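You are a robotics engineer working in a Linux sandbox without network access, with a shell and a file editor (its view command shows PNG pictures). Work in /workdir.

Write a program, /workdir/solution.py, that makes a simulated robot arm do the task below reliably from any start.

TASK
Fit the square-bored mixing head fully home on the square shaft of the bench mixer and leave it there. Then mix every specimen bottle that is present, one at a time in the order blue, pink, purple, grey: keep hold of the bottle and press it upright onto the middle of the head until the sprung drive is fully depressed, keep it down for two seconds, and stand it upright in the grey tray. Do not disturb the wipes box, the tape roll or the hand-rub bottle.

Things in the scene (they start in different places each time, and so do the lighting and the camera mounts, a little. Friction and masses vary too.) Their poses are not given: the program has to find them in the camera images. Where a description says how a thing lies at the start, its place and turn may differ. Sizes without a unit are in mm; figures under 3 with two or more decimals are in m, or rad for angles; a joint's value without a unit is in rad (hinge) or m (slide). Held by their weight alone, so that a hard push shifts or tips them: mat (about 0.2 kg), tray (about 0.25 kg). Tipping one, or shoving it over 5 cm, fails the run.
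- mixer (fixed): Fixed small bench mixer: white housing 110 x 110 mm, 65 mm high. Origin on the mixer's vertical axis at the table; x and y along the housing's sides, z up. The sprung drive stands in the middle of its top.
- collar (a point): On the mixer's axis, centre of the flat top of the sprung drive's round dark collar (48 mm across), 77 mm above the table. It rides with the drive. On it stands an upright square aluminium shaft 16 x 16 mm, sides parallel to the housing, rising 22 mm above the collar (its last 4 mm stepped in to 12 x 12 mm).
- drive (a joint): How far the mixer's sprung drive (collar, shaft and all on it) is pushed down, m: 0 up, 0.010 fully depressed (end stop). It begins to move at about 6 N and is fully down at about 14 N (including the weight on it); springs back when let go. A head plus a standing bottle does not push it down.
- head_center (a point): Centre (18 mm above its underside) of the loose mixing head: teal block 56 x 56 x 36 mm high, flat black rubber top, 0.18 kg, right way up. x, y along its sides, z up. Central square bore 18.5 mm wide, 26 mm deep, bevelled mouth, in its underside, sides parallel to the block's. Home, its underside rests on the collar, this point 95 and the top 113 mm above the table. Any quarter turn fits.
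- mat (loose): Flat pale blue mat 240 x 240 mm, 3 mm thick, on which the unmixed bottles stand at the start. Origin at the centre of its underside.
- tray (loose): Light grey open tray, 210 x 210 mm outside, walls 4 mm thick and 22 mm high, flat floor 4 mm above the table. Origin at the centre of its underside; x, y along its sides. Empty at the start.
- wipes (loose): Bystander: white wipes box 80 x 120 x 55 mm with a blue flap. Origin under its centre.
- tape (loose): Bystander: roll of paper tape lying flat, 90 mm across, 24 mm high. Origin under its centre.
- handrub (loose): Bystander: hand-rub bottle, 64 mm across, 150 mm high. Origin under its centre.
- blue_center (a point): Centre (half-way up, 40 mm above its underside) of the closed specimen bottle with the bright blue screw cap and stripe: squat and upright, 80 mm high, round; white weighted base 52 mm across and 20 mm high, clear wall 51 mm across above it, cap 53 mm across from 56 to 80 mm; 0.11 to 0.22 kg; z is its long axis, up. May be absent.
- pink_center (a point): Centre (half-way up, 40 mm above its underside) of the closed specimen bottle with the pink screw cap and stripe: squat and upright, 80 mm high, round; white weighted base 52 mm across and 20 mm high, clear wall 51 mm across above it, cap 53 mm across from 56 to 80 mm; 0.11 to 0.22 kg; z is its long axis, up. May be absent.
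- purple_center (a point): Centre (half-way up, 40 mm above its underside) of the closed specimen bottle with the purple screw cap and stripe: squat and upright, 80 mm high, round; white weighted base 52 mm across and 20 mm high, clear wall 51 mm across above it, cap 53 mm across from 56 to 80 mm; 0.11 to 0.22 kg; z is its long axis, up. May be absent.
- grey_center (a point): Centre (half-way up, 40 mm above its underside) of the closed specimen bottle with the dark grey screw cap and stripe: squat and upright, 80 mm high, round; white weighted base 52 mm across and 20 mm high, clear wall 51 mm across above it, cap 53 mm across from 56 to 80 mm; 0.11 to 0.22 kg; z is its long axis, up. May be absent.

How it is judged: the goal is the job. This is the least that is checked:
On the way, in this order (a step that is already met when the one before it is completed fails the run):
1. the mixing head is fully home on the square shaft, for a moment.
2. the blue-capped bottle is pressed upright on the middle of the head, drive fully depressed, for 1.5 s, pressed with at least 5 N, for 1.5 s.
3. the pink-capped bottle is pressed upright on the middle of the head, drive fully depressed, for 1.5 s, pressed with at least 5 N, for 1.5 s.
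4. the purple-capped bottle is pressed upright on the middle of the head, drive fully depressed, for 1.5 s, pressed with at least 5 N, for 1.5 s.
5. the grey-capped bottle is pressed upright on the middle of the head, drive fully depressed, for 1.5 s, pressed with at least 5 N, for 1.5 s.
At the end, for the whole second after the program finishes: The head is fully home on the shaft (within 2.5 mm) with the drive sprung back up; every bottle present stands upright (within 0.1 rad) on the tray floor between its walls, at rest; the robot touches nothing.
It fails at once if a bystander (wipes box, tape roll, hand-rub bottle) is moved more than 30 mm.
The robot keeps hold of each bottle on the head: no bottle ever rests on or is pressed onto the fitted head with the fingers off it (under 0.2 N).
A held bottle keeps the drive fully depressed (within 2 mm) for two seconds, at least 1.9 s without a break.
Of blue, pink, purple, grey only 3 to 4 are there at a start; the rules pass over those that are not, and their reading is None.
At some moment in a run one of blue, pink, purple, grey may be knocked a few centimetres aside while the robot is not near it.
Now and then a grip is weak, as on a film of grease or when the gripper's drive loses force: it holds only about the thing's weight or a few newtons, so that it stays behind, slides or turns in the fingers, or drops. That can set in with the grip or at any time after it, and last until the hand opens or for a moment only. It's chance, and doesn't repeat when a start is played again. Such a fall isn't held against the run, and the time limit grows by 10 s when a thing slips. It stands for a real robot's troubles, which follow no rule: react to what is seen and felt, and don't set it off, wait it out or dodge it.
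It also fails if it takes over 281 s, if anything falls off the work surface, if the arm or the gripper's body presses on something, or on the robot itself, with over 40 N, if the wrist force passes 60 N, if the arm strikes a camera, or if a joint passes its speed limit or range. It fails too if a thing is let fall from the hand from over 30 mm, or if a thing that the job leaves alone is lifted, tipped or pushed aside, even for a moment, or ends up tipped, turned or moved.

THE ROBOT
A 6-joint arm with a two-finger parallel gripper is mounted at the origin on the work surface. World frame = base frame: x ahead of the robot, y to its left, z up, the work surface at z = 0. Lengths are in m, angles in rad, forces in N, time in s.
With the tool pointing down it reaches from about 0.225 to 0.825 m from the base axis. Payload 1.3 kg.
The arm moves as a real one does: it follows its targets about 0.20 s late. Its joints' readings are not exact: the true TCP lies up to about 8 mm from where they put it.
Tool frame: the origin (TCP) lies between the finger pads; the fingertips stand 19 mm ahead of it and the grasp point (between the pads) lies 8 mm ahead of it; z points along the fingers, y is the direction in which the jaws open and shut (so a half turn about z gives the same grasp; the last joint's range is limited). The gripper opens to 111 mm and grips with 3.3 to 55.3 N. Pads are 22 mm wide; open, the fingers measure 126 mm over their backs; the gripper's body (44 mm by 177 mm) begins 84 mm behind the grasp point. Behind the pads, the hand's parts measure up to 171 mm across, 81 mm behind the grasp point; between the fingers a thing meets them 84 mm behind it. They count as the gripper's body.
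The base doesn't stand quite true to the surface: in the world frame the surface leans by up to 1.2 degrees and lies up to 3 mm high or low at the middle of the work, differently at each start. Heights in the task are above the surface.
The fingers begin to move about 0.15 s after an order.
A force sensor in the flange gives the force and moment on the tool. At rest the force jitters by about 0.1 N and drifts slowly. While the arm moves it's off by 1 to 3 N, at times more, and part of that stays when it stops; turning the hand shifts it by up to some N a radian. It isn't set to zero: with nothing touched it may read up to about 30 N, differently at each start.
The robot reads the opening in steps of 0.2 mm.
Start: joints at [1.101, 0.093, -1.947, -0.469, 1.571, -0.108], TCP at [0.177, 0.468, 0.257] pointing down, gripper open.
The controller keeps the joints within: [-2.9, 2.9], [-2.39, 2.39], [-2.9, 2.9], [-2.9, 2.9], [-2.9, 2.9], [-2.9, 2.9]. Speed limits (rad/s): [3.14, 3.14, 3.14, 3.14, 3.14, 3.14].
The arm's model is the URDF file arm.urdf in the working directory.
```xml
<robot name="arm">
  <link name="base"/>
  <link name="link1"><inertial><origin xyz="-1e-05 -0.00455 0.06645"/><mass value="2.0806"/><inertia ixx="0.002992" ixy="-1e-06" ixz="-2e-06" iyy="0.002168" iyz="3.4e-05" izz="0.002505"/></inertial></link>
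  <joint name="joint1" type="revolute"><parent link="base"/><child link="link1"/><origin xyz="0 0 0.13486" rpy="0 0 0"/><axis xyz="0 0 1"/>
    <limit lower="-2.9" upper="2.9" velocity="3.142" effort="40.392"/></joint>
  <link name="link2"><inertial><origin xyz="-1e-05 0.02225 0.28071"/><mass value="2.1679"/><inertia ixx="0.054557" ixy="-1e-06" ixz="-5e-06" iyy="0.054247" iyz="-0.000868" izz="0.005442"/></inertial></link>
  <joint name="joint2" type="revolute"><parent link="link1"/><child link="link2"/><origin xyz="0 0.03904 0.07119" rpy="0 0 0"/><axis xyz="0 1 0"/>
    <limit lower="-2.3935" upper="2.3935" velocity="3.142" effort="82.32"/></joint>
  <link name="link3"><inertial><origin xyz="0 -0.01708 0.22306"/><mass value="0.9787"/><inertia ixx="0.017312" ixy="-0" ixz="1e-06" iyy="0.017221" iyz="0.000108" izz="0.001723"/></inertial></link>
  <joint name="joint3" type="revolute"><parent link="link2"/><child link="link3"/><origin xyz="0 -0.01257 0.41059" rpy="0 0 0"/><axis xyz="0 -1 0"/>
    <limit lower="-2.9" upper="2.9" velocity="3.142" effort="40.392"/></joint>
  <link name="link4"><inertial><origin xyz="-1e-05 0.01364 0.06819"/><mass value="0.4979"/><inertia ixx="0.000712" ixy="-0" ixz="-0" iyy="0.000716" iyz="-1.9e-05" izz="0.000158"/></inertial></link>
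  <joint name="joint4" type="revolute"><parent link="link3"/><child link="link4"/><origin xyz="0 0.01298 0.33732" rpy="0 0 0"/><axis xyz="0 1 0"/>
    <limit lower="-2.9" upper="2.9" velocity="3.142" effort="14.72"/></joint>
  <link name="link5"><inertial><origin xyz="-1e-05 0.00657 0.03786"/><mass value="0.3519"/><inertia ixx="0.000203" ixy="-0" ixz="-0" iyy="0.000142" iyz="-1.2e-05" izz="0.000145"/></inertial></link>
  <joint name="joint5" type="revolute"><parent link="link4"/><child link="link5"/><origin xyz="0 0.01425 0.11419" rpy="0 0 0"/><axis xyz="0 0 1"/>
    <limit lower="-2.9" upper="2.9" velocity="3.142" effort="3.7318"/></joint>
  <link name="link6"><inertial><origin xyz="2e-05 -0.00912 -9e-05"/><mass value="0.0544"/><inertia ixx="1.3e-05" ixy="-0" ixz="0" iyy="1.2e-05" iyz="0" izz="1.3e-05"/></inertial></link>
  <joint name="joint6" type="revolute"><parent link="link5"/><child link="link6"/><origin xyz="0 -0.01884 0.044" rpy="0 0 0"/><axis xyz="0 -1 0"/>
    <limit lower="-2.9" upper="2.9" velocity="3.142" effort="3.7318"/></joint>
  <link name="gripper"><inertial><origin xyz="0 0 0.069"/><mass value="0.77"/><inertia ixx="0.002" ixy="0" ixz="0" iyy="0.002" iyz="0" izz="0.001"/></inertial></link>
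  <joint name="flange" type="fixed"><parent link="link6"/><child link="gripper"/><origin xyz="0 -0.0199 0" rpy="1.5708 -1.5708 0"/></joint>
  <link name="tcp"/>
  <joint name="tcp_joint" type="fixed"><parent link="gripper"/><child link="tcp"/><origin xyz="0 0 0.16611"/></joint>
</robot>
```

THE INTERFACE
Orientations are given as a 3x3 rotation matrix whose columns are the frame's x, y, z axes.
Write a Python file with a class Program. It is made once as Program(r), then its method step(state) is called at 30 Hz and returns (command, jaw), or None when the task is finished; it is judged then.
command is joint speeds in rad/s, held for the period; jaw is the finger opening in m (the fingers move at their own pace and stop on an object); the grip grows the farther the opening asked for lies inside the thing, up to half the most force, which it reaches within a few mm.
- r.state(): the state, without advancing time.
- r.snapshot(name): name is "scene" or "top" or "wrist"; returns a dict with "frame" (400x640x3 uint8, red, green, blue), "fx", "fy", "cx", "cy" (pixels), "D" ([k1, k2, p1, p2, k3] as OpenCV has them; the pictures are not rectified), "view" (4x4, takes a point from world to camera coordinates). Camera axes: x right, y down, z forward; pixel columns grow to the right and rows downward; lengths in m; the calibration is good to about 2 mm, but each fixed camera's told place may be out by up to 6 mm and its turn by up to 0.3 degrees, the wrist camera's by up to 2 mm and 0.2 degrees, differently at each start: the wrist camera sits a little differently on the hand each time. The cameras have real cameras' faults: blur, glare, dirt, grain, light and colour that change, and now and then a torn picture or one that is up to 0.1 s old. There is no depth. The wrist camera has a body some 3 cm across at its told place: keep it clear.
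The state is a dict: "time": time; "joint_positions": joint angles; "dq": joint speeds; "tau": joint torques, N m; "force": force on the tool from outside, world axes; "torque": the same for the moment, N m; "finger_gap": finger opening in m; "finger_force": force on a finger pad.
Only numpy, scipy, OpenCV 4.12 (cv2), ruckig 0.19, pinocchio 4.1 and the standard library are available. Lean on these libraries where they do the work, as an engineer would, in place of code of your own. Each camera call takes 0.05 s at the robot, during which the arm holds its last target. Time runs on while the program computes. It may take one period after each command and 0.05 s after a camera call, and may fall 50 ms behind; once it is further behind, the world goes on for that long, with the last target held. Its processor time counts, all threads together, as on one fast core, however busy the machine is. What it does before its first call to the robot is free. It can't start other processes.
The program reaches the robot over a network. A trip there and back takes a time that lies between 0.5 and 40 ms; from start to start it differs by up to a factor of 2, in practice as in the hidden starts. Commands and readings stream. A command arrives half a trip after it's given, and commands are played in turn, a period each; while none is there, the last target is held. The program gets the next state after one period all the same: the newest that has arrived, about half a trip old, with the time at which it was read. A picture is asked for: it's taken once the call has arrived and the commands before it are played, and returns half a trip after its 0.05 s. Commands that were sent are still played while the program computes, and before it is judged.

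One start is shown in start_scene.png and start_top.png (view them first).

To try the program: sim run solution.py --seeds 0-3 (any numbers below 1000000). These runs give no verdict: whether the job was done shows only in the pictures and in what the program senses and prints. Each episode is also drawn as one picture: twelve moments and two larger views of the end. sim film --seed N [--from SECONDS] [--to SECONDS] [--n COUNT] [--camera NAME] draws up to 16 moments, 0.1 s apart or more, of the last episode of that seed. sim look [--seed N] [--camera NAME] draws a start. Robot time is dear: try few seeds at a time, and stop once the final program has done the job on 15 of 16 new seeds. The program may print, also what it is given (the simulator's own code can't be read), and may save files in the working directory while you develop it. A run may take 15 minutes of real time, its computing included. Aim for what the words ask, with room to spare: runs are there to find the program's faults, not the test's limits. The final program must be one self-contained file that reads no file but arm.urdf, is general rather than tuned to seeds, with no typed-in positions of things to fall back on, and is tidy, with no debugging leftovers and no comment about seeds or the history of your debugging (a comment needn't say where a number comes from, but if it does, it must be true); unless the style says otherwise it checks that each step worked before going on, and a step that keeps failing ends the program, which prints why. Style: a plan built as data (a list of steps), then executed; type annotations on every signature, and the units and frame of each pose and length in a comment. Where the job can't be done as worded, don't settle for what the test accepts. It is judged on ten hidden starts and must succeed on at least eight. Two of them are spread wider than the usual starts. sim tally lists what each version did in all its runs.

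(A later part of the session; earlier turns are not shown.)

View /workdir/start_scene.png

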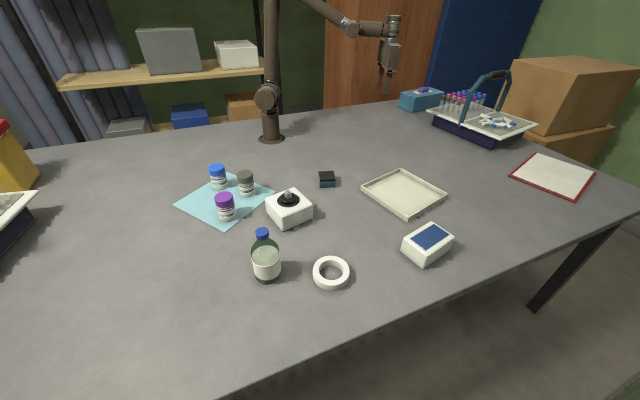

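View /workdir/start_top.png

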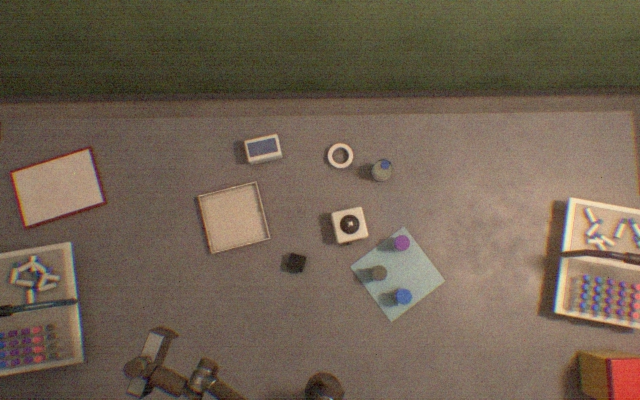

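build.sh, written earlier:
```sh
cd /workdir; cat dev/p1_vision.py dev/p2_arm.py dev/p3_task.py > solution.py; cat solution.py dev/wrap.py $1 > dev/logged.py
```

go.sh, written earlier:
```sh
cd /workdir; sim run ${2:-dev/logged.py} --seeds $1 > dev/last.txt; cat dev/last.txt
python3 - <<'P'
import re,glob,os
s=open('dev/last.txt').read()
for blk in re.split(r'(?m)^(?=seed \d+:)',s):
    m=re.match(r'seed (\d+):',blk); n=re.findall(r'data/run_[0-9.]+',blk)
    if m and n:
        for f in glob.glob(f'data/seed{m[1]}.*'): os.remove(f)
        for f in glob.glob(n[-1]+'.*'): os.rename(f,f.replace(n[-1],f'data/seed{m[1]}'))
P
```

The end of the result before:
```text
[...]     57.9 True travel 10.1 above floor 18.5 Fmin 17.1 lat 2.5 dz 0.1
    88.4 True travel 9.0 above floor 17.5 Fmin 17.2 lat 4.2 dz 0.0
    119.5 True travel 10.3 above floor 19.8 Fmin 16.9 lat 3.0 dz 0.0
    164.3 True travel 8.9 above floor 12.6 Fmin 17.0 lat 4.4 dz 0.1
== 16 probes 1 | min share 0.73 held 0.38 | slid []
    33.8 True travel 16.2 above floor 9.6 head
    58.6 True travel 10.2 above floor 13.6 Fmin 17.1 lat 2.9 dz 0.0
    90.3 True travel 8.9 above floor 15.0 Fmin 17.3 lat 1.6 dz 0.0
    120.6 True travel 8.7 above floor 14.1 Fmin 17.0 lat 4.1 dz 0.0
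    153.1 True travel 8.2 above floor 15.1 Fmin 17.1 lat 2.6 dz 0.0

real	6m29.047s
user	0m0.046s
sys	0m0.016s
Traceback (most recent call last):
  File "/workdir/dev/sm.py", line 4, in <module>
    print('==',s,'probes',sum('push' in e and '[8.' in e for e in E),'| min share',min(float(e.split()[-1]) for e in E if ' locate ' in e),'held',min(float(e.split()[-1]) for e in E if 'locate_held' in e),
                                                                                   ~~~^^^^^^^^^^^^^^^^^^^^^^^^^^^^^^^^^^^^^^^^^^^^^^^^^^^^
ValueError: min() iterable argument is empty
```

```bash
cd /workdir; sed -n '/pick_bottle pink/,$p' data/seed29.txt | cut -c1-170| head -30; sed -n '/143.8/,$p' data/seed36.txt | cut -c1-170| head -16; python3 - <<'E'
exec(open('dev/ld.py').read())
trace(29,72,74.5,4); trace(29,78,81,6)
S=pickle.load(open('data/seed13.pkl','rb'))['states']
for x in S[::8]:
    if x[0]['time']<11: print(round(x[0]['time'],1),x[5].round(2),x[0]['force'],x[4])
L=load(13); k=[k for k in L['G'] if k[1]=='top'][1]
sheet(locs(29,68,96)[:5]+locs(36,138,160)[1:4]+[L['G'][k][0]['frame'][...,::-1]])
E
```

View /workdir/m.png

```text
  69.2 pick_bottle pink
  73.4 recover
  73.4 pick_bottle pink
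  74.8     locate 0.026 guess [0.374 0.348 0.092 0.   ] -> [0.377  0.3585 0.095  0.    ] 0.65
  74.8 grasp pink [0.377  0.3585 0.072  1.6604 0.    ] 0.052 0.08
  79.6     locate_held 0.026 guess [0.3767 0.3576 0.0951 1.6598] -> [0.3763 0.3617 0.0961 1.6598] 0.56
  79.6 inspect_grip [-0.9804 -0.     23.2284] seen [ 3.0942 -0.     24.2086] ret 0.0 gap 0.0526 f 27.6
  80.9     locate_held 0.026 guess [0.3768 0.3609 0.1108 1.6597] -> [0.3768 0.3608 0.0694 1.6597] 0.49
  80.9 inspect_grip [ -0.9804   0.     -18.1855] seen [  3.0878  -0.     -17.2053] ret -0.04141381035431943 gap 0.0526 f 27.6
  80.9 recover
  80.9 set_down [0.377  0.3585 0.015  0.     0.    ] 1.6603785615499094 0.008
  82.3     locate_held 0.026 guess [0.3764 0.3623 0.1035 1.6602] -> [0.3764 0.3623 0.1045 1.6602] 0.48
  82.3 inspect_grip [ -0.9804   0.     -18.1855] seen [  3.0878  -0.     -17.2053] ret 0.0 gap 0.0526 f 27.6
  84.5 push False [4.5    0.1002 0.012 ] at [0.3766 0.3592 0.0999 1.6601 0.0006] felt [-0.7 -0.7  0.2]
  85.0     locate_held 0.026 guess [0.3761 0.3621 0.0815 1.6601] -> [0.3761 0.3621 0.0831 1.6601] 0.55
  85.0 inspect_grip [ -0.9804   0.     -18.1855] seen [  3.0878  -0.     -17.2053] ret 0.0 gap 0.0526 f 27.6
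  85.0 release
  87.1 pick_bottle pink
  88.2     locate 0.026 guess [0.3765 0.3581 0.0806 1.6601] -> [0.3794 0.3464 0.0828 1.6601] 0.84
  88.2 grasp pink [0.3794 0.3464 0.0598 1.64   0.    ] 0.052 0.08
  91.0 recover
  92.0 pick_bottle pink
  93.4     locate 0.026 guess [0.3794 0.3464 0.0828 1.6601] -> [0.3795 0.3461 0.0825 1.6601] 0.86
  93.4 grasp pink [0.3795 0.3461 0.0595 1.6394 0.    ] 0.052 0.08
  96.0 recover
  97.0 pick_bottle pink
  98.4     locate 0.026 guess [0.3795 0.3461 0.0825 1.6601] -> [0.3794 0.3463 0.0828 1.6601] 0.88
  98.4 grasp pink [0.3794 0.3463 0.0598 1.6399 0.    ] 0.052 0.08
 101.0 recover
 143.8     locate_held 0.026 guess [0.6651 0.074  0.2235 0.1108] -> [0.6651 0.074  0.2007 0.1108] 0.64
 143.8 inspect_grip [0.0423 0.     0.3744] seen [-2.9507 -0.     -2.8093] ret -0.022774648129996772 gap 0.0519 f 27.7
 148.2 push True [4.5    0.1506 0.012 ] at [ 0.6685  0.0737  0.1755  0.1093 -0.0016] felt [-0.6 -0.4  3.9]
 152.1 push True [19.5     0.1506  0.012   2.3   ] at [ 0.6687  0.0737  0.1672  0.1096 -0.0032] felt [-2.7 -0.5 20.2]
 152.1 lift_off
 152.6     locate_held 0.026 guess [0.6661 0.0734 0.1644 0.1097] -> [0.6661 0.0734 0.1645 0.1097] 0.6
 152.6 inspect_grip [0.0423 0.     0.3744] seen [-2.9507 -0.     -2.8093] ret 0.0 gap 0.0519 f 27.6
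 154.4     locate_held 0.026 guess [0.6654 0.0735 0.1888 0.1103] -> [0.6654 0.0735 0.189  0.1103] 0.63
 154.4 inspect_grip [0.0423 0.     0.3744] seen [-2.9507 -0.     -2.8093] ret 0.0 gap 0.0519 f 27.7
 154.4 store_bottle grey
 154.4 set_down [ 0.5307 -0.2714  0.0139  0.28    0.    ] -0.4727753154851208 0.016
 159.4     locate_held 0.026 guess [ 0.5281 -0.2701  0.1069 -0.4731] -> [ 0.5281 -0.2701  0.123  -0.4731] 0.42
 159.4 inspect_grip [ 0.0423  0.     16.5423] seen [-2.9507  0.     13.3586] ret 0.016167882422309515 gap 0.0519 f 27.6
 163.3 push True [4.5    0.0564 0.012 ] at [ 0.5315 -0.272   0.0706 -0.4858 -0.0037] felt [0.2 0.9 5. ]
 163.3 release
 165.8     locate 0.026 guess [ 0.532  -0.2723  0.0871 -0.4812] -> [ 0.5311 -0.2713  0.0893 -0.4812] 0.95
72.1 [523.  148.7 204. ] [548.7  80.3 206.9] -0.208 -0.003 [-5.7  5.7  2.2] 110.9 0.0
72.3 [506.  184.6 204. ] [536.5 118.9 207. ] -0.208 -0.003 [-6.2  7.8  1.2] 110.9 0.0
72.4 [486.7 218.8 204. ] [521.6 156.1 207. ] -0.208 -0.003 [-5.   6.4  1.5] 110.9 0.0
72.5 [465.  251.2 204. ] [504.2 191.8 207.1] -0.208 -0.003 [-6.1  6.3  1.8] 110.9 0.0
72.7 [441.3 281.6 204. ] [484.3 225.8 207.1] -0.208 -0.003 [-7.9  6.1  1.8] 110.9 0.0
72.8 [416.2 309.3 204. ] [462.2 257.9 207.2] -0.205 -0.003 [-8.9  6.6  2.8] 110.9 0.0
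72.9 [394.8 330.  204. ] [438.2 287.9 207.2] -0.182 -0.003 [-9.5  6.2  2.7] 110.9 0.0
73.1 [380.7 342.4 204. ] [414.2 314.  207.3] -0.134 -0.004 [-11.2   5.6   2.8] 110.9 0.0
73.2 [374.7 347.5 204. ] [392.4 335.4 207.3] -0.070 -0.004 [-10.5   4.7   1.6] 110.9 0.0
73.3 [381.8 344.4 207. ] [380.3 345.1 206.6] -0.024 -0.002 [-11.    6.7   2.9] 110.9 0.0
73.9 [381.2 344.7 206.8] [382.2 342.8 207.3] -0.003 -0.000 [-10.8   5.3   2.3] 110.9 0.0
74.1 [376.9 346.7 205.1] [383.4 341.8 207.6] -0.005 0.003 [-10.5   5.1   1.5] 110.9 0.0
74.2 [374.1 348.  204.1] [381.8 343.6 207.6] -0.004 0.001 [-10.1   5.1   1.6] 110.9 0.0
74.3 [374. 348. 204.] [379.3 347.2 208. ] -0.002 -0.002 [-11.2   5.5   2. ] 110.9 0.0
74.5 [374. 348. 204.] [376.1 347.9 205.6] -0.001 -0.001 [-11.    5.4   2. ] 110.9 0.0
78.0 [377.  358.5  77.4] [377.  358.4  86.8] -0.001 -0.000 [-11.7   5.5   1.9] 74.0 0.0
78.2 [377.  358.5  72.1] [377.  358.4  78.8] -0.001 -0.000 [-11.6   5.    2.7] 74.0 0.0
78.5 [377.  358.5  72. ] [376.9 358.3  73.2] -0.001 0.000 [-11.3   5.8   2.6] 74.0 0.0
78.7 [377.  358.5  72. ] [377.  358.4  72.1] -0.001 -0.000 [-11.5   5.9   2.1] 74.0 0.0
78.8 [377.  358.5  72. ] [377.  358.3  72. ] -0.001 -0.000 [-11.6   5.6   1.9] 74.0 0.0
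79.0 [377.  358.5  72. ] [376.  359.3  71.8] -0.001 -0.005 [-12.2   4.3   4. ] 54.1 0.1
79.2 [377.  358.5  72. ] [376.  359.4  71.8] -0.001 -0.006 [-11.3   5.4   1.9] 52.6 27.6
79.5 [377.  358.5  72. ] [376.4 358.9  71.8] -0.001 -0.003 [-11.3   5.6   1.9] 52.6 27.6
79.8 [377.  358.5  72.2] [376.8 358.5  71.9] -0.001 -0.000 [-10.9   5.8   1.9] 52.6 27.6
80.0 [377.  358.5  80.7] [376.8 358.4  71.9] -0.001 -0.000 [-10.6   5.3   1.3] 52.6 27.6
80.2 [377.  358.5  87. ] [374.2 355.6  72.6] -0.002 0.010 [-11.2   5.2   0.2] 52.6 27.6
80.4 [377.  358.5  87. ] [375.4 355.7  81.7] -0.002 0.009 [-11.8   5.5   1. ] 52.6 27.6
80.6 [377.  358.5  87. ] [376.8 356.8  85.4] -0.001 0.006 [-11.2   5.   -0.3] 52.6 27.6
80.8 [377.  358.5  87. ] [377.  357.6  86.4] -0.001 0.003 [-11.2   5.3  -0.5] 52.6 27.6
0.0 [0.2 0.5 0.3 1.2 0. ] [-1.8  9.8  2.6] [-1.8  9.8  2.6]
0.3 [0.2 0.5 0.3 1.2 0. ] [-1.5 10.4  2.5] [-1.4 10.7  2.9]
4.2 [ 0.2  0.5  0.3  1.2 -0. ] [-0.9 10.8  3.5] [-1.2 10.9  3. ]
4.5 [ 0.2  0.5  0.3  1.2 -0. ] [-1.3 10.1  2.9] [-1.7 10.   3. ]
4.8 [ 0.2  0.5  0.2  1.2 -0. ] [-2.8 10.1  3. ] [-2.6 10.1  2.8]
5.0 [ 0.3  0.4  0.2  1.3 -0. ] [-1.1  9.9  3.2] [-1.5  9.8  2.9]
5.3 [ 0.4  0.4  0.2  1.3 -0. ] [-1.2 10.8  3.9] [-1.3 11.1  3.4]
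5.6 [ 0.5  0.3  0.2  1.4 -0. ] [-1.  11.2  3.2] [-1.  10.5  3.4]
5.8 [ 0.5  0.3  0.2  1.4 -0. ] [-0.5 12.3  3.5] [-1.4 11.7  3. ]
6.1 [0.6 0.2 0.2 1.4 0. ] [ 0.3 10.8  2.3] [ 0.1 10.7  2.5]
6.4 [0.6 0.1 0.2 1.5 0. ] [-0.1 10.1  3.1] [-0.5  9.8  2.9]
6.7 [0.7 0.  0.2 1.5 0. ] [-1.3  9.6  2.4] [-1.2 10.2  2.2]
6.9 [ 0.7 -0.   0.2  1.5  0. ] [-1.5  9.4  2.5] [-1.9  9.6  2.4]
7.2 [ 0.7 -0.   0.2  1.5  0. ] [-0.5  9.2  2.5] [-0.3  9.5  2.8]
7.5 [ 0.7 -0.   0.2  1.5  0. ] [-1.   9.5  3.2] [-1.   9.4  3.2]
7.7 [ 0.7 -0.   0.2  1.5  0. ] [-0.4  9.7  3.1] [-0.9  9.8  3.3]
8.0 [ 0.7 -0.   0.2  1.5  0. ] [-1.4  9.   2.7] [-1.2  9.2  2.8]
8.2 [ 0.7 -0.   0.2  1.5  0. ] [-1.1  9.1  2.8] [-1.   9.1  2.8]
8.5 [ 0.7 -0.   0.2  1.5 -0. ] [-0.9  9.5  2.8] [-0.9  9.6  2.8]
9.0 [ 0.7 -0.   0.2  1.5 -0. ] [-0.9  9.4  3. ] [-1.   9.4  3.1]
9.2 [ 0.7 -0.   0.2  1.5 -0. ] [-1.   9.6  2. ] [-1.   9.5  2.2]
9.5 [ 0.7 -0.   0.2  1.4 -0. ] [-0.8  9.8  2.6] [-0.8  9.9  2.9]
9.8 [ 0.7 -0.   0.2  1.1 -0. ] [-0.7 11.2  3.9] [-0.7 10.9  3.6]
10.0 [ 0.7 -0.   0.2  0.8 -0. ] [-1.1 11.8  2.9] [-1.  12.   2.7]
10.3 [ 0.7 -0.   0.2  0.4 -0. ] [-1.  11.5  2.6] [-0.7 11.8  2.9]
10.6 [ 0.7 -0.   0.2  0.1 -0. ] [ 1.  12.3  3.2] [ 0.5 12.3  3.7]
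10.8 [ 0.7 -0.   0.2 -0.2  0. ] [ 1.9 12.8  2.5] [ 1.9 13.   2.4]
```

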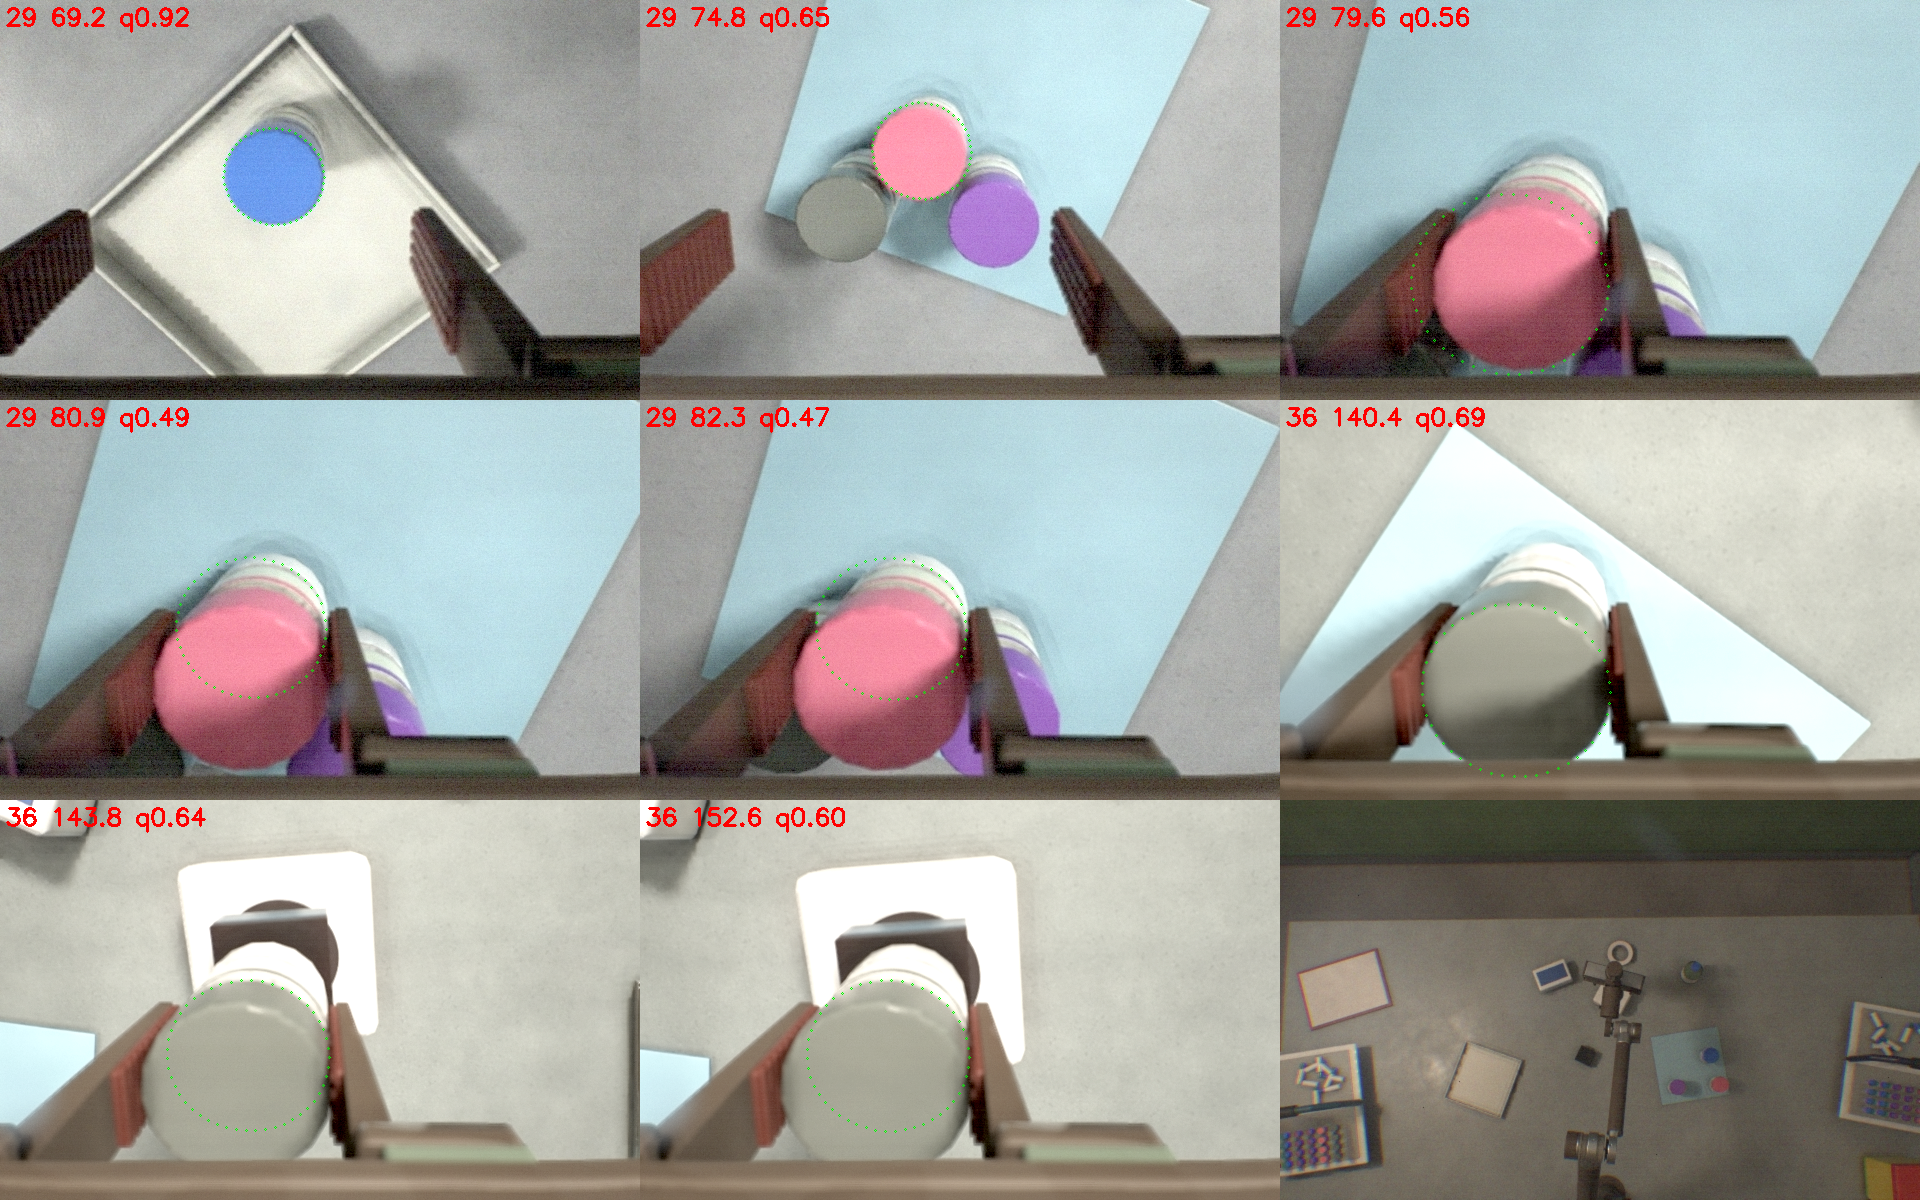

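```bash
cd /workdir && cat dev/p1_vision.py
```

```bash
cd /workdir && cat dev/p2_arm.py; cat dev/wrap.py dev/ld.py dev/go.sh dev/build.sh dev/sm.py dev/ed.py
```

```bash
cd /workdir && head -c 29000 dev/p3_task.py
```

```bash
cd /workdir && tail -c +29001 dev/p3_task.py; cat dev/inj1.py; ls data dev
```

```text
"""Fit the mixing head on the bench mixer, then mix each specimen bottle and stand it in the tray.

Units: m, rad, N, s. Positions are in the world (robot base) frame as the joint readings put it,
unless a comment names another frame. A pose is the array (x, y, z, yaw, pitch): yaw turns about
world z, then pitch about the turned y axis. A thing's pose is that of the centre of its top face;
the hand's pose is that of the TCP, with the fingers pointing down at pitch 0.
"""
from __future__ import annotations

from collections import Counter, deque
from dataclasses import dataclass, replace
from functools import cached_property, partial
from itertools import product
from typing import Any, Callable, Generator, Iterable, Iterator

import cv2
import numpy as np
import pinocchio as pin
import ruckig
from scipy.ndimage import median_filter
from scipy.optimize import least_squares

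Array = np.ndarray
State = dict[str, Any]
Motion = Generator[Array, None, Any]  # yields one joint-speed command (rad/s) per period


class StepFailed(Exception):
    """A step's own check found that it did not work."""


# ---------------------------------------------------------------- geometry

def make_pose(x: float, y: float, z: float, yaw: float = 0.0, pitch: float = 0.0) -> Array:
    return np.array([x, y, z, yaw, pitch], float)


def rotation(pose: Array) -> Array:
    return pin.rpy.rpyToMatrix(0.0, float(pose[4]), float(pose[3]))


def shifted(pose: Array, offset: Iterable[float]) -> Array:
    """The pose moved by an offset (m) along its own x, y and z axes (z up at pitch 0)."""
    return pose + np.r_[rotation(pose) @ np.array(offset, float), 0.0, 0.0]


def at_height(pose: Array, z: float) -> Array:
    return np.r_[pose[:2], z, pose[3:]]


def distance(a: Array, b: Array) -> float:
    """Horizontal distance (m) between two poses."""
    return float(np.hypot(*(a[:2] - b[:2])))


def wrapped(angle: float, period: float = 2 * np.pi) -> float:
    return (angle + period / 2) % period - period / 2


@dataclass(frozen=True)
class Shape:
    """A rounded rectangle about the origin of its own frame: half sides and corner radius, m."""
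    half_x: float
    half_y: float
    corner: float = 0.0

    @property
    def radius(self) -> float:
        return float(np.hypot(self.half_x - self.corner, self.half_y - self.corner) + self.corner)

    def depth(self, points: Array) -> Array:
        """Signed distance (m) of points (..., 2) from the outline, negative inside."""
        d = np.abs(points) - [self.half_x - self.corner, self.half_y - self.corner]
        return np.linalg.norm(np.maximum(d, 0), axis=-1) + np.minimum(d.max(-1), 0) - self.corner

    def outline(self, count: int = 120) -> tuple[Array, Array]:
        """Points on the outline (m) and their outward normals."""
        angles = (np.arange(count) + 0.5) * 2 * np.pi / count
        around = 1.001 * self.radius * np.c_[np.cos(angles), np.sin(angles)]
        half = np.array([self.half_x, self.half_y]) - self.corner
        core = np.clip(around, -half, half)
        normals = (around - core) / np.linalg.norm(around - core, axis=1, keepdims=True)
        return core + self.corner * normals, normals

    def turns(self, step: float) -> Array:
        """Yaws (rad) that cover every distinct way the shape can lie."""
        if self.half_x != self.half_y:
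            return np.arange(0, np.pi, step)
        return np.zeros(1) if self.corner == self.half_x else np.arange(0, np.pi / 2, step)


def disc(diameter: float) -> Shape:
    return Shape(diameter / 2, diameter / 2, diameter / 2)


@dataclass
class Thing:
    """An upright prism standing on the surface: its outline and the pose of its top face."""
    shape: Shape
    pose: Array

    def beside(self, poses: Array) -> Array:
        """How far (m) each pose lies outside its outline, seen from above."""
        return self.shape.depth((poses[..., :2] - self.pose[:2]) @ rotation(self.pose)[:2, :2])

    def clearance(self, points: Array) -> Array:
        """How far (m) each world point is beside or above it."""
        return np.maximum(self.beside(points), points[..., 2] - self.pose[2])


# Outlines seen from above, and heights above the surface; m.
HOUSING, HOUSING_HEIGHT = Shape(0.055, 0.055, 0.006), 0.065
RING = disc(0.068)  # the dark ring round the drive, flush with the housing's top
COLLAR, COLLAR_HEIGHT, SHAFT_HEIGHT, DRIVE_TRAVEL = disc(0.048), 0.077, 0.099, 0.010
HEAD, HEAD_HEIGHT = Shape(0.028, 0.028), 0.036
CAP, BOTTLE_HEIGHT = disc(0.052), 0.080  # the cap between its ribs
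LYING_BOTTLE = Shape(0.040, 0.026)  # x runs from the base to the cap
MAT, MAT_HEIGHT = Shape(0.120, 0.120), 0.003
TRAY, TRAY_HEIGHT, TRAY_FLOOR, TRAY_WALL = Shape(0.105, 0.105), 0.022, 0.004, 0.004
WIPES, WIPES_FLAP, WIPES_HEIGHT = Shape(0.040, 0.060), Shape(0.025, 0.048), 0.055
TAPE, TAPE_HOLE, TAPE_HEIGHT = disc(0.090), disc(0.058), 0.024
HANDRUB, HANDRUB_CAP, HANDRUB_HEIGHT = disc(0.064), disc(0.030), 0.150
COLOURS = ("blue", "pink", "purple", "grey")  # in mixing order


# ---------------------------------------------------------------- vision

@dataclass(frozen=True)
class Picture:
    """A camera image (RGB) with its calibration; `frame` takes camera to world coordinates."""
    rgb: Array
    intrinsics: Array
    distortion: Array
    frame: Array

    @staticmethod
    def merge(shots: list[dict[str, Any]], level_rows: bool = False) -> Picture:
        """The median of shots from one place, which drops grain and torn frames.

        Levelling the rows removes the bands that flickering light leaves.
        """
        images = np.array([shot["frame"] for shot in shots], np.float32)
        if level_rows:
            rows = median_filter(np.median(images.mean(axis=3), axis=2), (1, 15), mode="nearest") + 1.0
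            images *= (np.median(rows) / rows)[..., None, None]
        last = shots[-1]
        intrinsics = np.array([[last["fx"], 0, last["cx"]], [0, last["fy"], last["cy"]], [0, 0, 1]])
        return Picture(np.median(images, axis=0), intrinsics, np.array(last["D"], float),
                       np.linalg.inv(last["view"]))

    def moved(self, offset: Array) -> Picture:
        """The same image with the camera's place corrected by an offset (m, world axes)."""
        frame = self.frame.copy()
        frame[:3, 3] += offset
        return replace(self, frame=frame)


class Patch:
    """A picture resampled on a square grid in the plane of a pose; rows along x, columns along y."""

    def __init__(self, picture: Picture, centre: Array, half: float, cell: float) -> None:
        self.centre, self.cell, self.count = centre, cell, round(half / cell)
        self.local = self.grid(self.count)  # m, in the centre's frame
        axes = rotation(centre)
        self.world = centre[:3] + self.local @ axes[:, :2].T
        to_world = np.c_[axes[:, 1] * cell, axes[:, 0] * cell, self.world[0, 0] - picture.frame[:3, 3]]
        maps = cv2.initUndistortRectifyMap(
            picture.intrinsics, picture.distortion, np.linalg.inv(picture.frame[:3, :3].T @ to_world),
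            np.eye(3), self.local.shape[:2], cv2.CV_32FC1)
        self.rgb = cv2.remap(picture.rgb, *maps, cv2.INTER_LINEAR, borderMode=cv2.BORDER_REPLICATE)
        self.log = np.log(cv2.GaussianBlur(self.rgb, (0, 0), 0.8) + 12.0)
        levelled = self.log - np.median(self.log[::3, ::3], axis=(0, 1))
        self.brightness = levelled.mean(axis=2)  # log ratio to the background
        self.tint = levelled - self.brightness[..., None]

    def grid(self, count: int) -> Array:
        steps = np.arange(-count, count + 1) * self.cell
        return np.dstack(np.meshgrid(steps, steps, indexing="ij"))

    def range_from(self, pose: Array, shape: Shape = disc(0.0)) -> Array:
        """Each cell's signed distance (m) from a shape at a pose."""
        return shape.depth((self.world - pose[:3]) @ rotation(pose)[:, :2])

    def mean(self, image: Array, shape: Shape, yaw: float = 0.0, ahead: float = 0.0) -> Array:
        """The mean of an image under the shape, for the shape `ahead` (m, along yaw) of each cell."""
        points = self.kernel_points(shape.radius + abs(ahead), yaw) - [ahead, 0.0]
        inside = (shape.depth(points) < 0).astype(np.float32)
        return cv2.filter2D(image, -1, inside / inside.sum())

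    def kernel_points(self, half: float, yaw: float) -> Array:
        """A kernel's cells in the frame of a shape turned by yaw against the patch."""
        return self.grid(int(half / self.cell) + 2) @ rotation(make_pose(0, 0, 0, yaw))[:2, :2]

    def likeness(self, image: Array, layers: list[tuple[Shape, float]], yaw: float) -> Array:
        """Correlation (-1 to 1) of an image with a drawing of (shape, shade) layers; low where it is faint."""
        points = self.kernel_points(layers[0][0].half_y + 0.022, yaw)
        drawing = sum(shade * np.clip(0.5 - shape.depth(points) / (2 * self.cell), 0, 1) for shape, shade in layers)
        drawing = (drawing - drawing.mean()) / (drawing.std() * drawing.size)
        variance = cv2.blur(image * image, drawing.shape) - cv2.blur(image, drawing.shape) ** 2
        return cv2.filter2D(image, -1, drawing) / np.sqrt(np.maximum(variance, 0) + 0.03 ** 2)

    @cached_property
    def edges(self) -> Array:
        """Colour edges as vectors at twice their direction; length near 1 well above the grain."""
        dx, dy = (cv2.Sobel(self.log, cv2.CV_32F, *order, scale=1 / 8) for order in ((0, 1), (1, 0)))
        xx, xy, yy = (dx * dx).sum(axis=2), (dx * dy).sum(axis=2), (dy * dy).sum(axis=2)
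        floor = 6 * np.median(xx + yy) + 0.008 ** 2
        return np.dstack([xx - yy, 2 * xy]) / (xx + yy + floor)[..., None]

    def edge_support(self, shape: Shape, yaw: float) -> Array:
        """How much of the shape's outline (-1 to 1) runs along edges, centred on each cell."""
        depth = shape.depth(self.kernel_points(shape.radius, yaw))
        band = np.clip(1.2 - np.abs(depth) / self.cell, 0, 1)
        direction = 2 * np.arctan2(*np.gradient(depth)[::-1])
        return sum(cv2.filter2D(self.edges[..., i], -1, band * part(direction) / band.sum(),
                                borderType=cv2.BORDER_CONSTANT)
                   for i, part in enumerate((np.cos, np.sin)))

    def best(self, score: Callable[[float], Array], yaws: Iterable[float],
             allowed: Array) -> tuple[Array, float]:
        """The pose and value of the highest score over the allowed cells and the yaws."""
        found, top = self.centre, -np.inf
        for yaw in yaws:
            values = np.where(allowed, score(yaw), -np.inf)
            cell = np.unravel_index(values.argmax(), values.shape)
            if values[cell] > top:
                found, top = make_pose(*self.world[cell], self.centre[3] + yaw), float(values[cell])
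        return found, top


def edge_points(picture: Picture, shape: Shape, pose: Array, reach: float) -> Array:
    """World points, in the pose's plane, of the sharpest edges within reach (m) of the outline."""
    span = 8  # samples to either side of the outline
    patch = Patch(picture, pose, shape.radius + 2 * reach, reach / span)
    points, normals = shape.outline()
    across = np.arange(-span - 1, span + 2) * patch.cell
    cells = ((points[:, None] + across[:, None] * normals[:, None]) / patch.cell + patch.count)
    profiles = cv2.remap(np.sqrt(cv2.GaussianBlur(patch.rgb, (0, 0), 1.2) + 4.0),
                         cells[..., ::-1].astype(np.float32), None, cv2.INTER_LINEAR)
    slope = np.linalg.norm(profiles[:, 2:] - profiles[:, :-2], axis=2)
    peak = slope.argmax(axis=1)
    rows = np.flatnonzero((peak > 0) & (peak < 2 * span) & (slope.max(axis=1) > 0.03))
    before, at, after = (slope[rows, peak[rows] + i] for i in (-1, 0, 1))
    offset = (peak[rows] - span + 0.5 * (before - after) / (before - 2 * at + after - 1e-9)) * patch.cell
    return pose[:3] + (points[rows] + offset[:, None] * normals[rows]) @ rotation(pose)[:, :2].T


def outline_misses(shape: Shape, pose: Array, eye: Array, points: Array) -> Array:
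    """How far (m) the rays from the eye through the points pass from the outline at the pose."""
    axes = rotation(pose)
    origin, rays = (eye - pose[:3]) @ axes, (points - eye) @ axes
    return shape.depth(origin[:2] - rays[:, :2] * origin[2] / rays[:, 2:])


def fit_outline(picture: Picture, shape: Shape, guess: Array, spread: Array,
                reach: float) -> tuple[Array, float]:
    """Refine a pose on the picture's edges; returns it with the share of the outline that was seen.

    `spread` is the guess's uncertainty along its own x, y, z (m) and in yaw (rad); `reach` (m) is
    how far from the outline edges are sought.
    """
    def stepped(step: Array) -> Array:
        return shifted(guess, (step * spread)[:3]) + [0, 0, 0, step[3] * spread[3], 0]

    def residuals(step: Array, points: Array, scale: float) -> Array:
        return np.r_[outline_misses(shape, stepped(step), eye, points) / scale, 0.5 * step]

    eye, step, tolerance = picture.frame[:3, 3], np.zeros(4), reach / 5
    for shrink in (1.0, 0.7, 0.5):
        points = edge_points(picture, shape, stepped(step), reach * shrink)
        step = least_squares(residuals, step, loss="cauchy", max_nfev=15, args=(points, tolerance * shrink)).x
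    pose = stepped(step)
    seen = np.abs(outline_misses(shape, pose, eye, points)) < 1.5 * tolerance
    return pose, seen.sum() / len(shape.outline()[0])


def search_area(patch: Patch, radius: float, others: Iterable[Array]) -> Array:
    """The cells within `radius` (m) of the patch's centre that other bottles do not take up."""
    allowed = patch.range_from(patch.centre) < radius
    for other in others:
        allowed &= patch.range_from(other) > 0.04
    return allowed


def locate(picture: Picture, shape: Shape, guess: Array, radius: float, doubt: float,
           others: Iterable[Array] = ()) -> tuple[Array, float]:
    """Find a level face in a close-up; returns its pose and the share of its outline that was seen.

    It is sought within `radius` (m) of the guess, whose height is good to `doubt` (m), and away
    from the poses of `others`.
    """
    patch = Patch(picture, guess, shape.radius + radius + 0.006, 0.0012)
    yaws = shape.turns(0.06)
    pose, _ = patch.best(lambda yaw: patch.edge_support(shape, yaw), yaws, search_area(patch, radius, others))
    pose, share = fit_outline(picture, shape, pose, np.array([0.004, 0.004, 0.01, 0.1 * (len(yaws) > 1)]), 0.003)
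    sight = pose[:3] - picture.frame[:3, 3]
    error = 0.02 * sight[2]  # of a height taken from the apparent size
    pose[:3] += sight / sight[2] * (guess[2] - pose[2]) * error ** 2 / (error ** 2 + doubt ** 2)
    return pose, share


def locate_lying(picture: Picture, colour: str, guess: Array, radius: float,
                 others: Iterable[Array]) -> tuple[Array, float]:
    """Find a bottle on its side in a close-up: its centre, yawed toward the cap, and a score.

    The outline is sought level with the axis; base, label, stripe and cap along the bottle's back.
    """
    half = LYING_BOTTLE.radius + radius + 0.006
    patch, back = (Patch(picture, shifted(guess, (0, 0, rise)), half, 0.0015) for rise in (0.0, 0.023))
    white = back.brightness + back.tint.min(axis=2)
    hue = (patch.tint[..., [0, 2]] - patch.tint[..., [1]]) @ np.array(TINTS[colour]) * (colour != "grey")
    area = search_area(patch, radius, others)
    hue = np.clip(hue / (0.15 * hue[area].max() + 0.01), 0, 1)

    def pattern(yaw: float) -> Array:
        def band(middle: float, length: float) -> Array:
            return back.mean(white, Shape(length / 2, 0.014), yaw, middle)

        paper = np.minimum(band(-0.030, 0.014), band(-0.005, 0.010))
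        return (patch.edge_support(LYING_BOTTLE, yaw) + np.clip(paper - band(0.028, 0.018), -0.4, 0.4)
                + np.clip(paper - band(-0.0165, 0.004), -0.15, 0.15)
                + np.clip(paper - band(0.0045, 0.004), -0.15, 0.15))

    pose, _ = patch.best(lambda yaw: pattern(yaw) + 2 * patch.mean(hue, Shape(0.012, 0.026), yaw, 0.028),
                         np.arange(0, 2 * np.pi, 0.09), area)
    return patch.best(pattern, (pose[3] - guess[3],), patch.range_from(pose) < 0.001)


def locate_held(picture: Picture, shape: Shape, expected: Array, first: bool) -> tuple[Array, float]:
    """Find the top face of a thing between the jaws, which fix its y and its yaw.

    At the first look it is close to where it is expected; later it may have slid along the fingers.
    """
    found = []
    for rise in np.arange(-0.004, 0.005, 0.002) if first else np.arange(-0.044, 0.028, 0.002):
        patch = Patch(picture, shifted(expected, (0, 0, rise)), shape.radius + 0.008, 0.001)
        allowed = (np.abs(patch.local) < [0.0035 if first else 0.0005, 0.0005]).all(axis=2)
        pose, support = patch.best(lambda yaw: patch.edge_support(shape, yaw), (0.0,), allowed)
        found.append((support + 0.06 * (abs(rise) < 0.003), pose))
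    _, pose = max(found, key=lambda item: item[0])
    return fit_outline(picture, shape, pose, np.array([0.001 * first, 0.0, 0.002, 0.0]), 0.002)


def triangulate_ring(views: list[Picture], guess: Array) -> tuple[Array, Array]:
    """The mixer ring's pose and the wrist camera's mounting error (m, camera x and y).

    Views from opposite turns of the hand separate the two; a sideways step gives the height.
    """
    seen = []
    for view in views:
        pose, share = locate(view, RING, guess, 0.035, 0.015)
        if share < 0.6:
            raise StepFailed("the mixer's drive is not where the top camera showed it")
        seen.append((view.frame, edge_points(view, RING, pose, 0.002)))

    def residuals(v: Array) -> Array:
        shifts = [frame[:3, :2] @ v[4:] for frame, _ in seen]
        return np.concatenate([outline_misses(disc(v[3]), make_pose(*v[:3]), frame[:3, 3] + shift, points + shift)
                               for (frame, points), shift in zip(seen, shifts)])

    start = np.r_[pose[:3], 2 * RING.radius, 0.0, 0.0]
    fit = least_squares(residuals, start, loss="cauchy", f_scale=5e-4, x_scale=1e-3).x
    yaws = [fit_outline(view, HOUSING, make_pose(*fit[:3], guess[3]),
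                        np.array([0.002, 0.002, 0.008, 0.05]), 0.005)[0][3] for view in views]
    return make_pose(*fit[:3], float(np.median(yaws))), fit[4:]


# Tints as (log red/green, log blue/green) against the bare table, measured in the top camera.
TINTS = {"blue": (-0.32, 0.49), "pink": (0.56, 0.17), "purple": (0.31, 0.54),
         "grey": (-0.02, -0.01), "mat": (-0.16, 0.08)}


def colour_of(tint: Array) -> str:
    """The nearest known tint; glare may wash a bright colour out to 0.4 of its strength."""
    seen = np.array([tint[0] - tint[1], tint[2] - tint[1]])

    def gap(name: str) -> float:
        known = np.array(TINTS[name])
        strength = np.clip(seen @ known / (known @ known), 0.4, 1.2) if name in COLOURS[:3] else 1.0
        return float(np.linalg.norm(seen - strength * known))

    return min(TINTS, key=gap)


def find_caps(patch: Patch, allowed: Array) -> list[tuple[str, Array, float]]:
    """Cap-sized circles in an overhead patch as (colour, pose, edge support), clearest first."""
    support, caps, allowed = patch.edge_support(CAP, 0.0), [], allowed.copy()
    while True:
        pose, score = patch.best(lambda _: support, (0.0,), allowed)
        if score < 0.4:
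            return caps
        ranges = patch.range_from(pose)
        colour = colour_of(patch.tint[ranges < 0.018].mean(axis=0))
        caps.append((colour, pose, score))
        allowed &= ranges > (0.045 if colour in COLOURS[:3] else 0.02)


def table_patch(picture: Picture, z: float) -> Patch:
    """The arm's working area as the top camera shows it in the plane at height z (m)."""
    return Patch(picture, make_pose(0.5, 0.0, z), 0.66, 0.003)


def within_reach(patch: Patch, limit: float) -> Array:
    """The cells ahead of the robot and within `limit` (m) of its base axis."""
    ranges = patch.range_from(make_pose(0, 0, 0))
    return (ranges > 0.24) & (ranges < limit) & (patch.world[..., 0] > 0.15)


def head_score(patch: Patch, yaw: float) -> Array:
    """High where a dark, sharp-edged square of the head's size lies."""
    darkness = patch.mean(patch.brightness, disc(0.12)) - patch.mean(patch.brightness, disc(0.05))
    return patch.edge_support(HEAD, yaw) + np.clip(darkness, -0.5, 0.5)


def novelty(patch: Patch, earlier: list[Picture]) -> Array:
    """How much sharp detail, over a bottle's area, differs from what any earlier picture showed there."""
    def detail(view: Patch) -> Array:
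        return view.log - cv2.GaussianBlur(view.log, (0, 0), 6)

    now = detail(patch)
    changes = [now] + [now - detail(table_patch(picture, patch.centre[2])) for picture in earlier]
    return np.min([patch.mean(np.linalg.norm(change, axis=2), disc(0.07)) for change in changes], axis=0)


def survey_bench(picture: Picture, hidden: Callable[[Patch], Array]) -> dict[str, Thing]:
    """Everything but the bottles, from the top camera; `hidden` marks the cells behind the arm."""
    searches: list[tuple[str, Shape, float, Callable[[Patch, float], Array]]] = [
        ("mixer", HOUSING, HOUSING_HEIGHT,
         lambda p, yaw: p.likeness(p.brightness, [(HOUSING, 1), (RING, -2), (disc(0.018), 1.2)], yaw)),
        ("mat", MAT, MAT_HEIGHT,
         lambda p, yaw: p.likeness(np.clip(-p.tint[..., 0], -0.05, 0.15), [(MAT, 1)], yaw)),
        ("tray", TRAY, TRAY_HEIGHT,
         lambda p, yaw: p.edge_support(TRAY, yaw) + p.likeness(p.brightness, [(TRAY, 1)], yaw)),
        ("wipes", WIPES, WIPES_HEIGHT,
         lambda p, yaw: p.likeness(p.brightness, [(WIPES, 1), (WIPES_FLAP, -1.3)], yaw)
         + np.clip(p.mean(p.tint[..., 2] - p.tint[..., 0], WIPES_FLAP, yaw), 0, 0.3)),
        ("tape", TAPE, TAPE_HEIGHT, lambda p, yaw: p.likeness(p.brightness, [(TAPE, 1), (TAPE_HOLE, -1)], yaw)),
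        ("handrub", HANDRUB, HANDRUB_HEIGHT,
         lambda p, yaw: p.likeness(p.tint[..., 2] - p.tint[..., 0], [(HANDRUB_CAP, 1)], yaw)),
        ("head", HEAD, HEAD_HEIGHT, head_score)]
    things: dict[str, Thing] = {}
    for name, shape, height, score in searches:
        patch = table_patch(picture, height)
        allowed = within_reach(patch, 1.0) & ~hidden(patch)
        for other in things.values():
            allowed &= patch.range_from(other.pose, other.shape) > 0.5 * shape.half_x
        pose, value = patch.best(lambda yaw: score(patch, yaw), shape.turns(0.07), allowed)
        if value < 0.4:
            raise StepFailed(f"the top camera does not show the {name}")
        things[name] = Thing(shape, pose)
    return things
```

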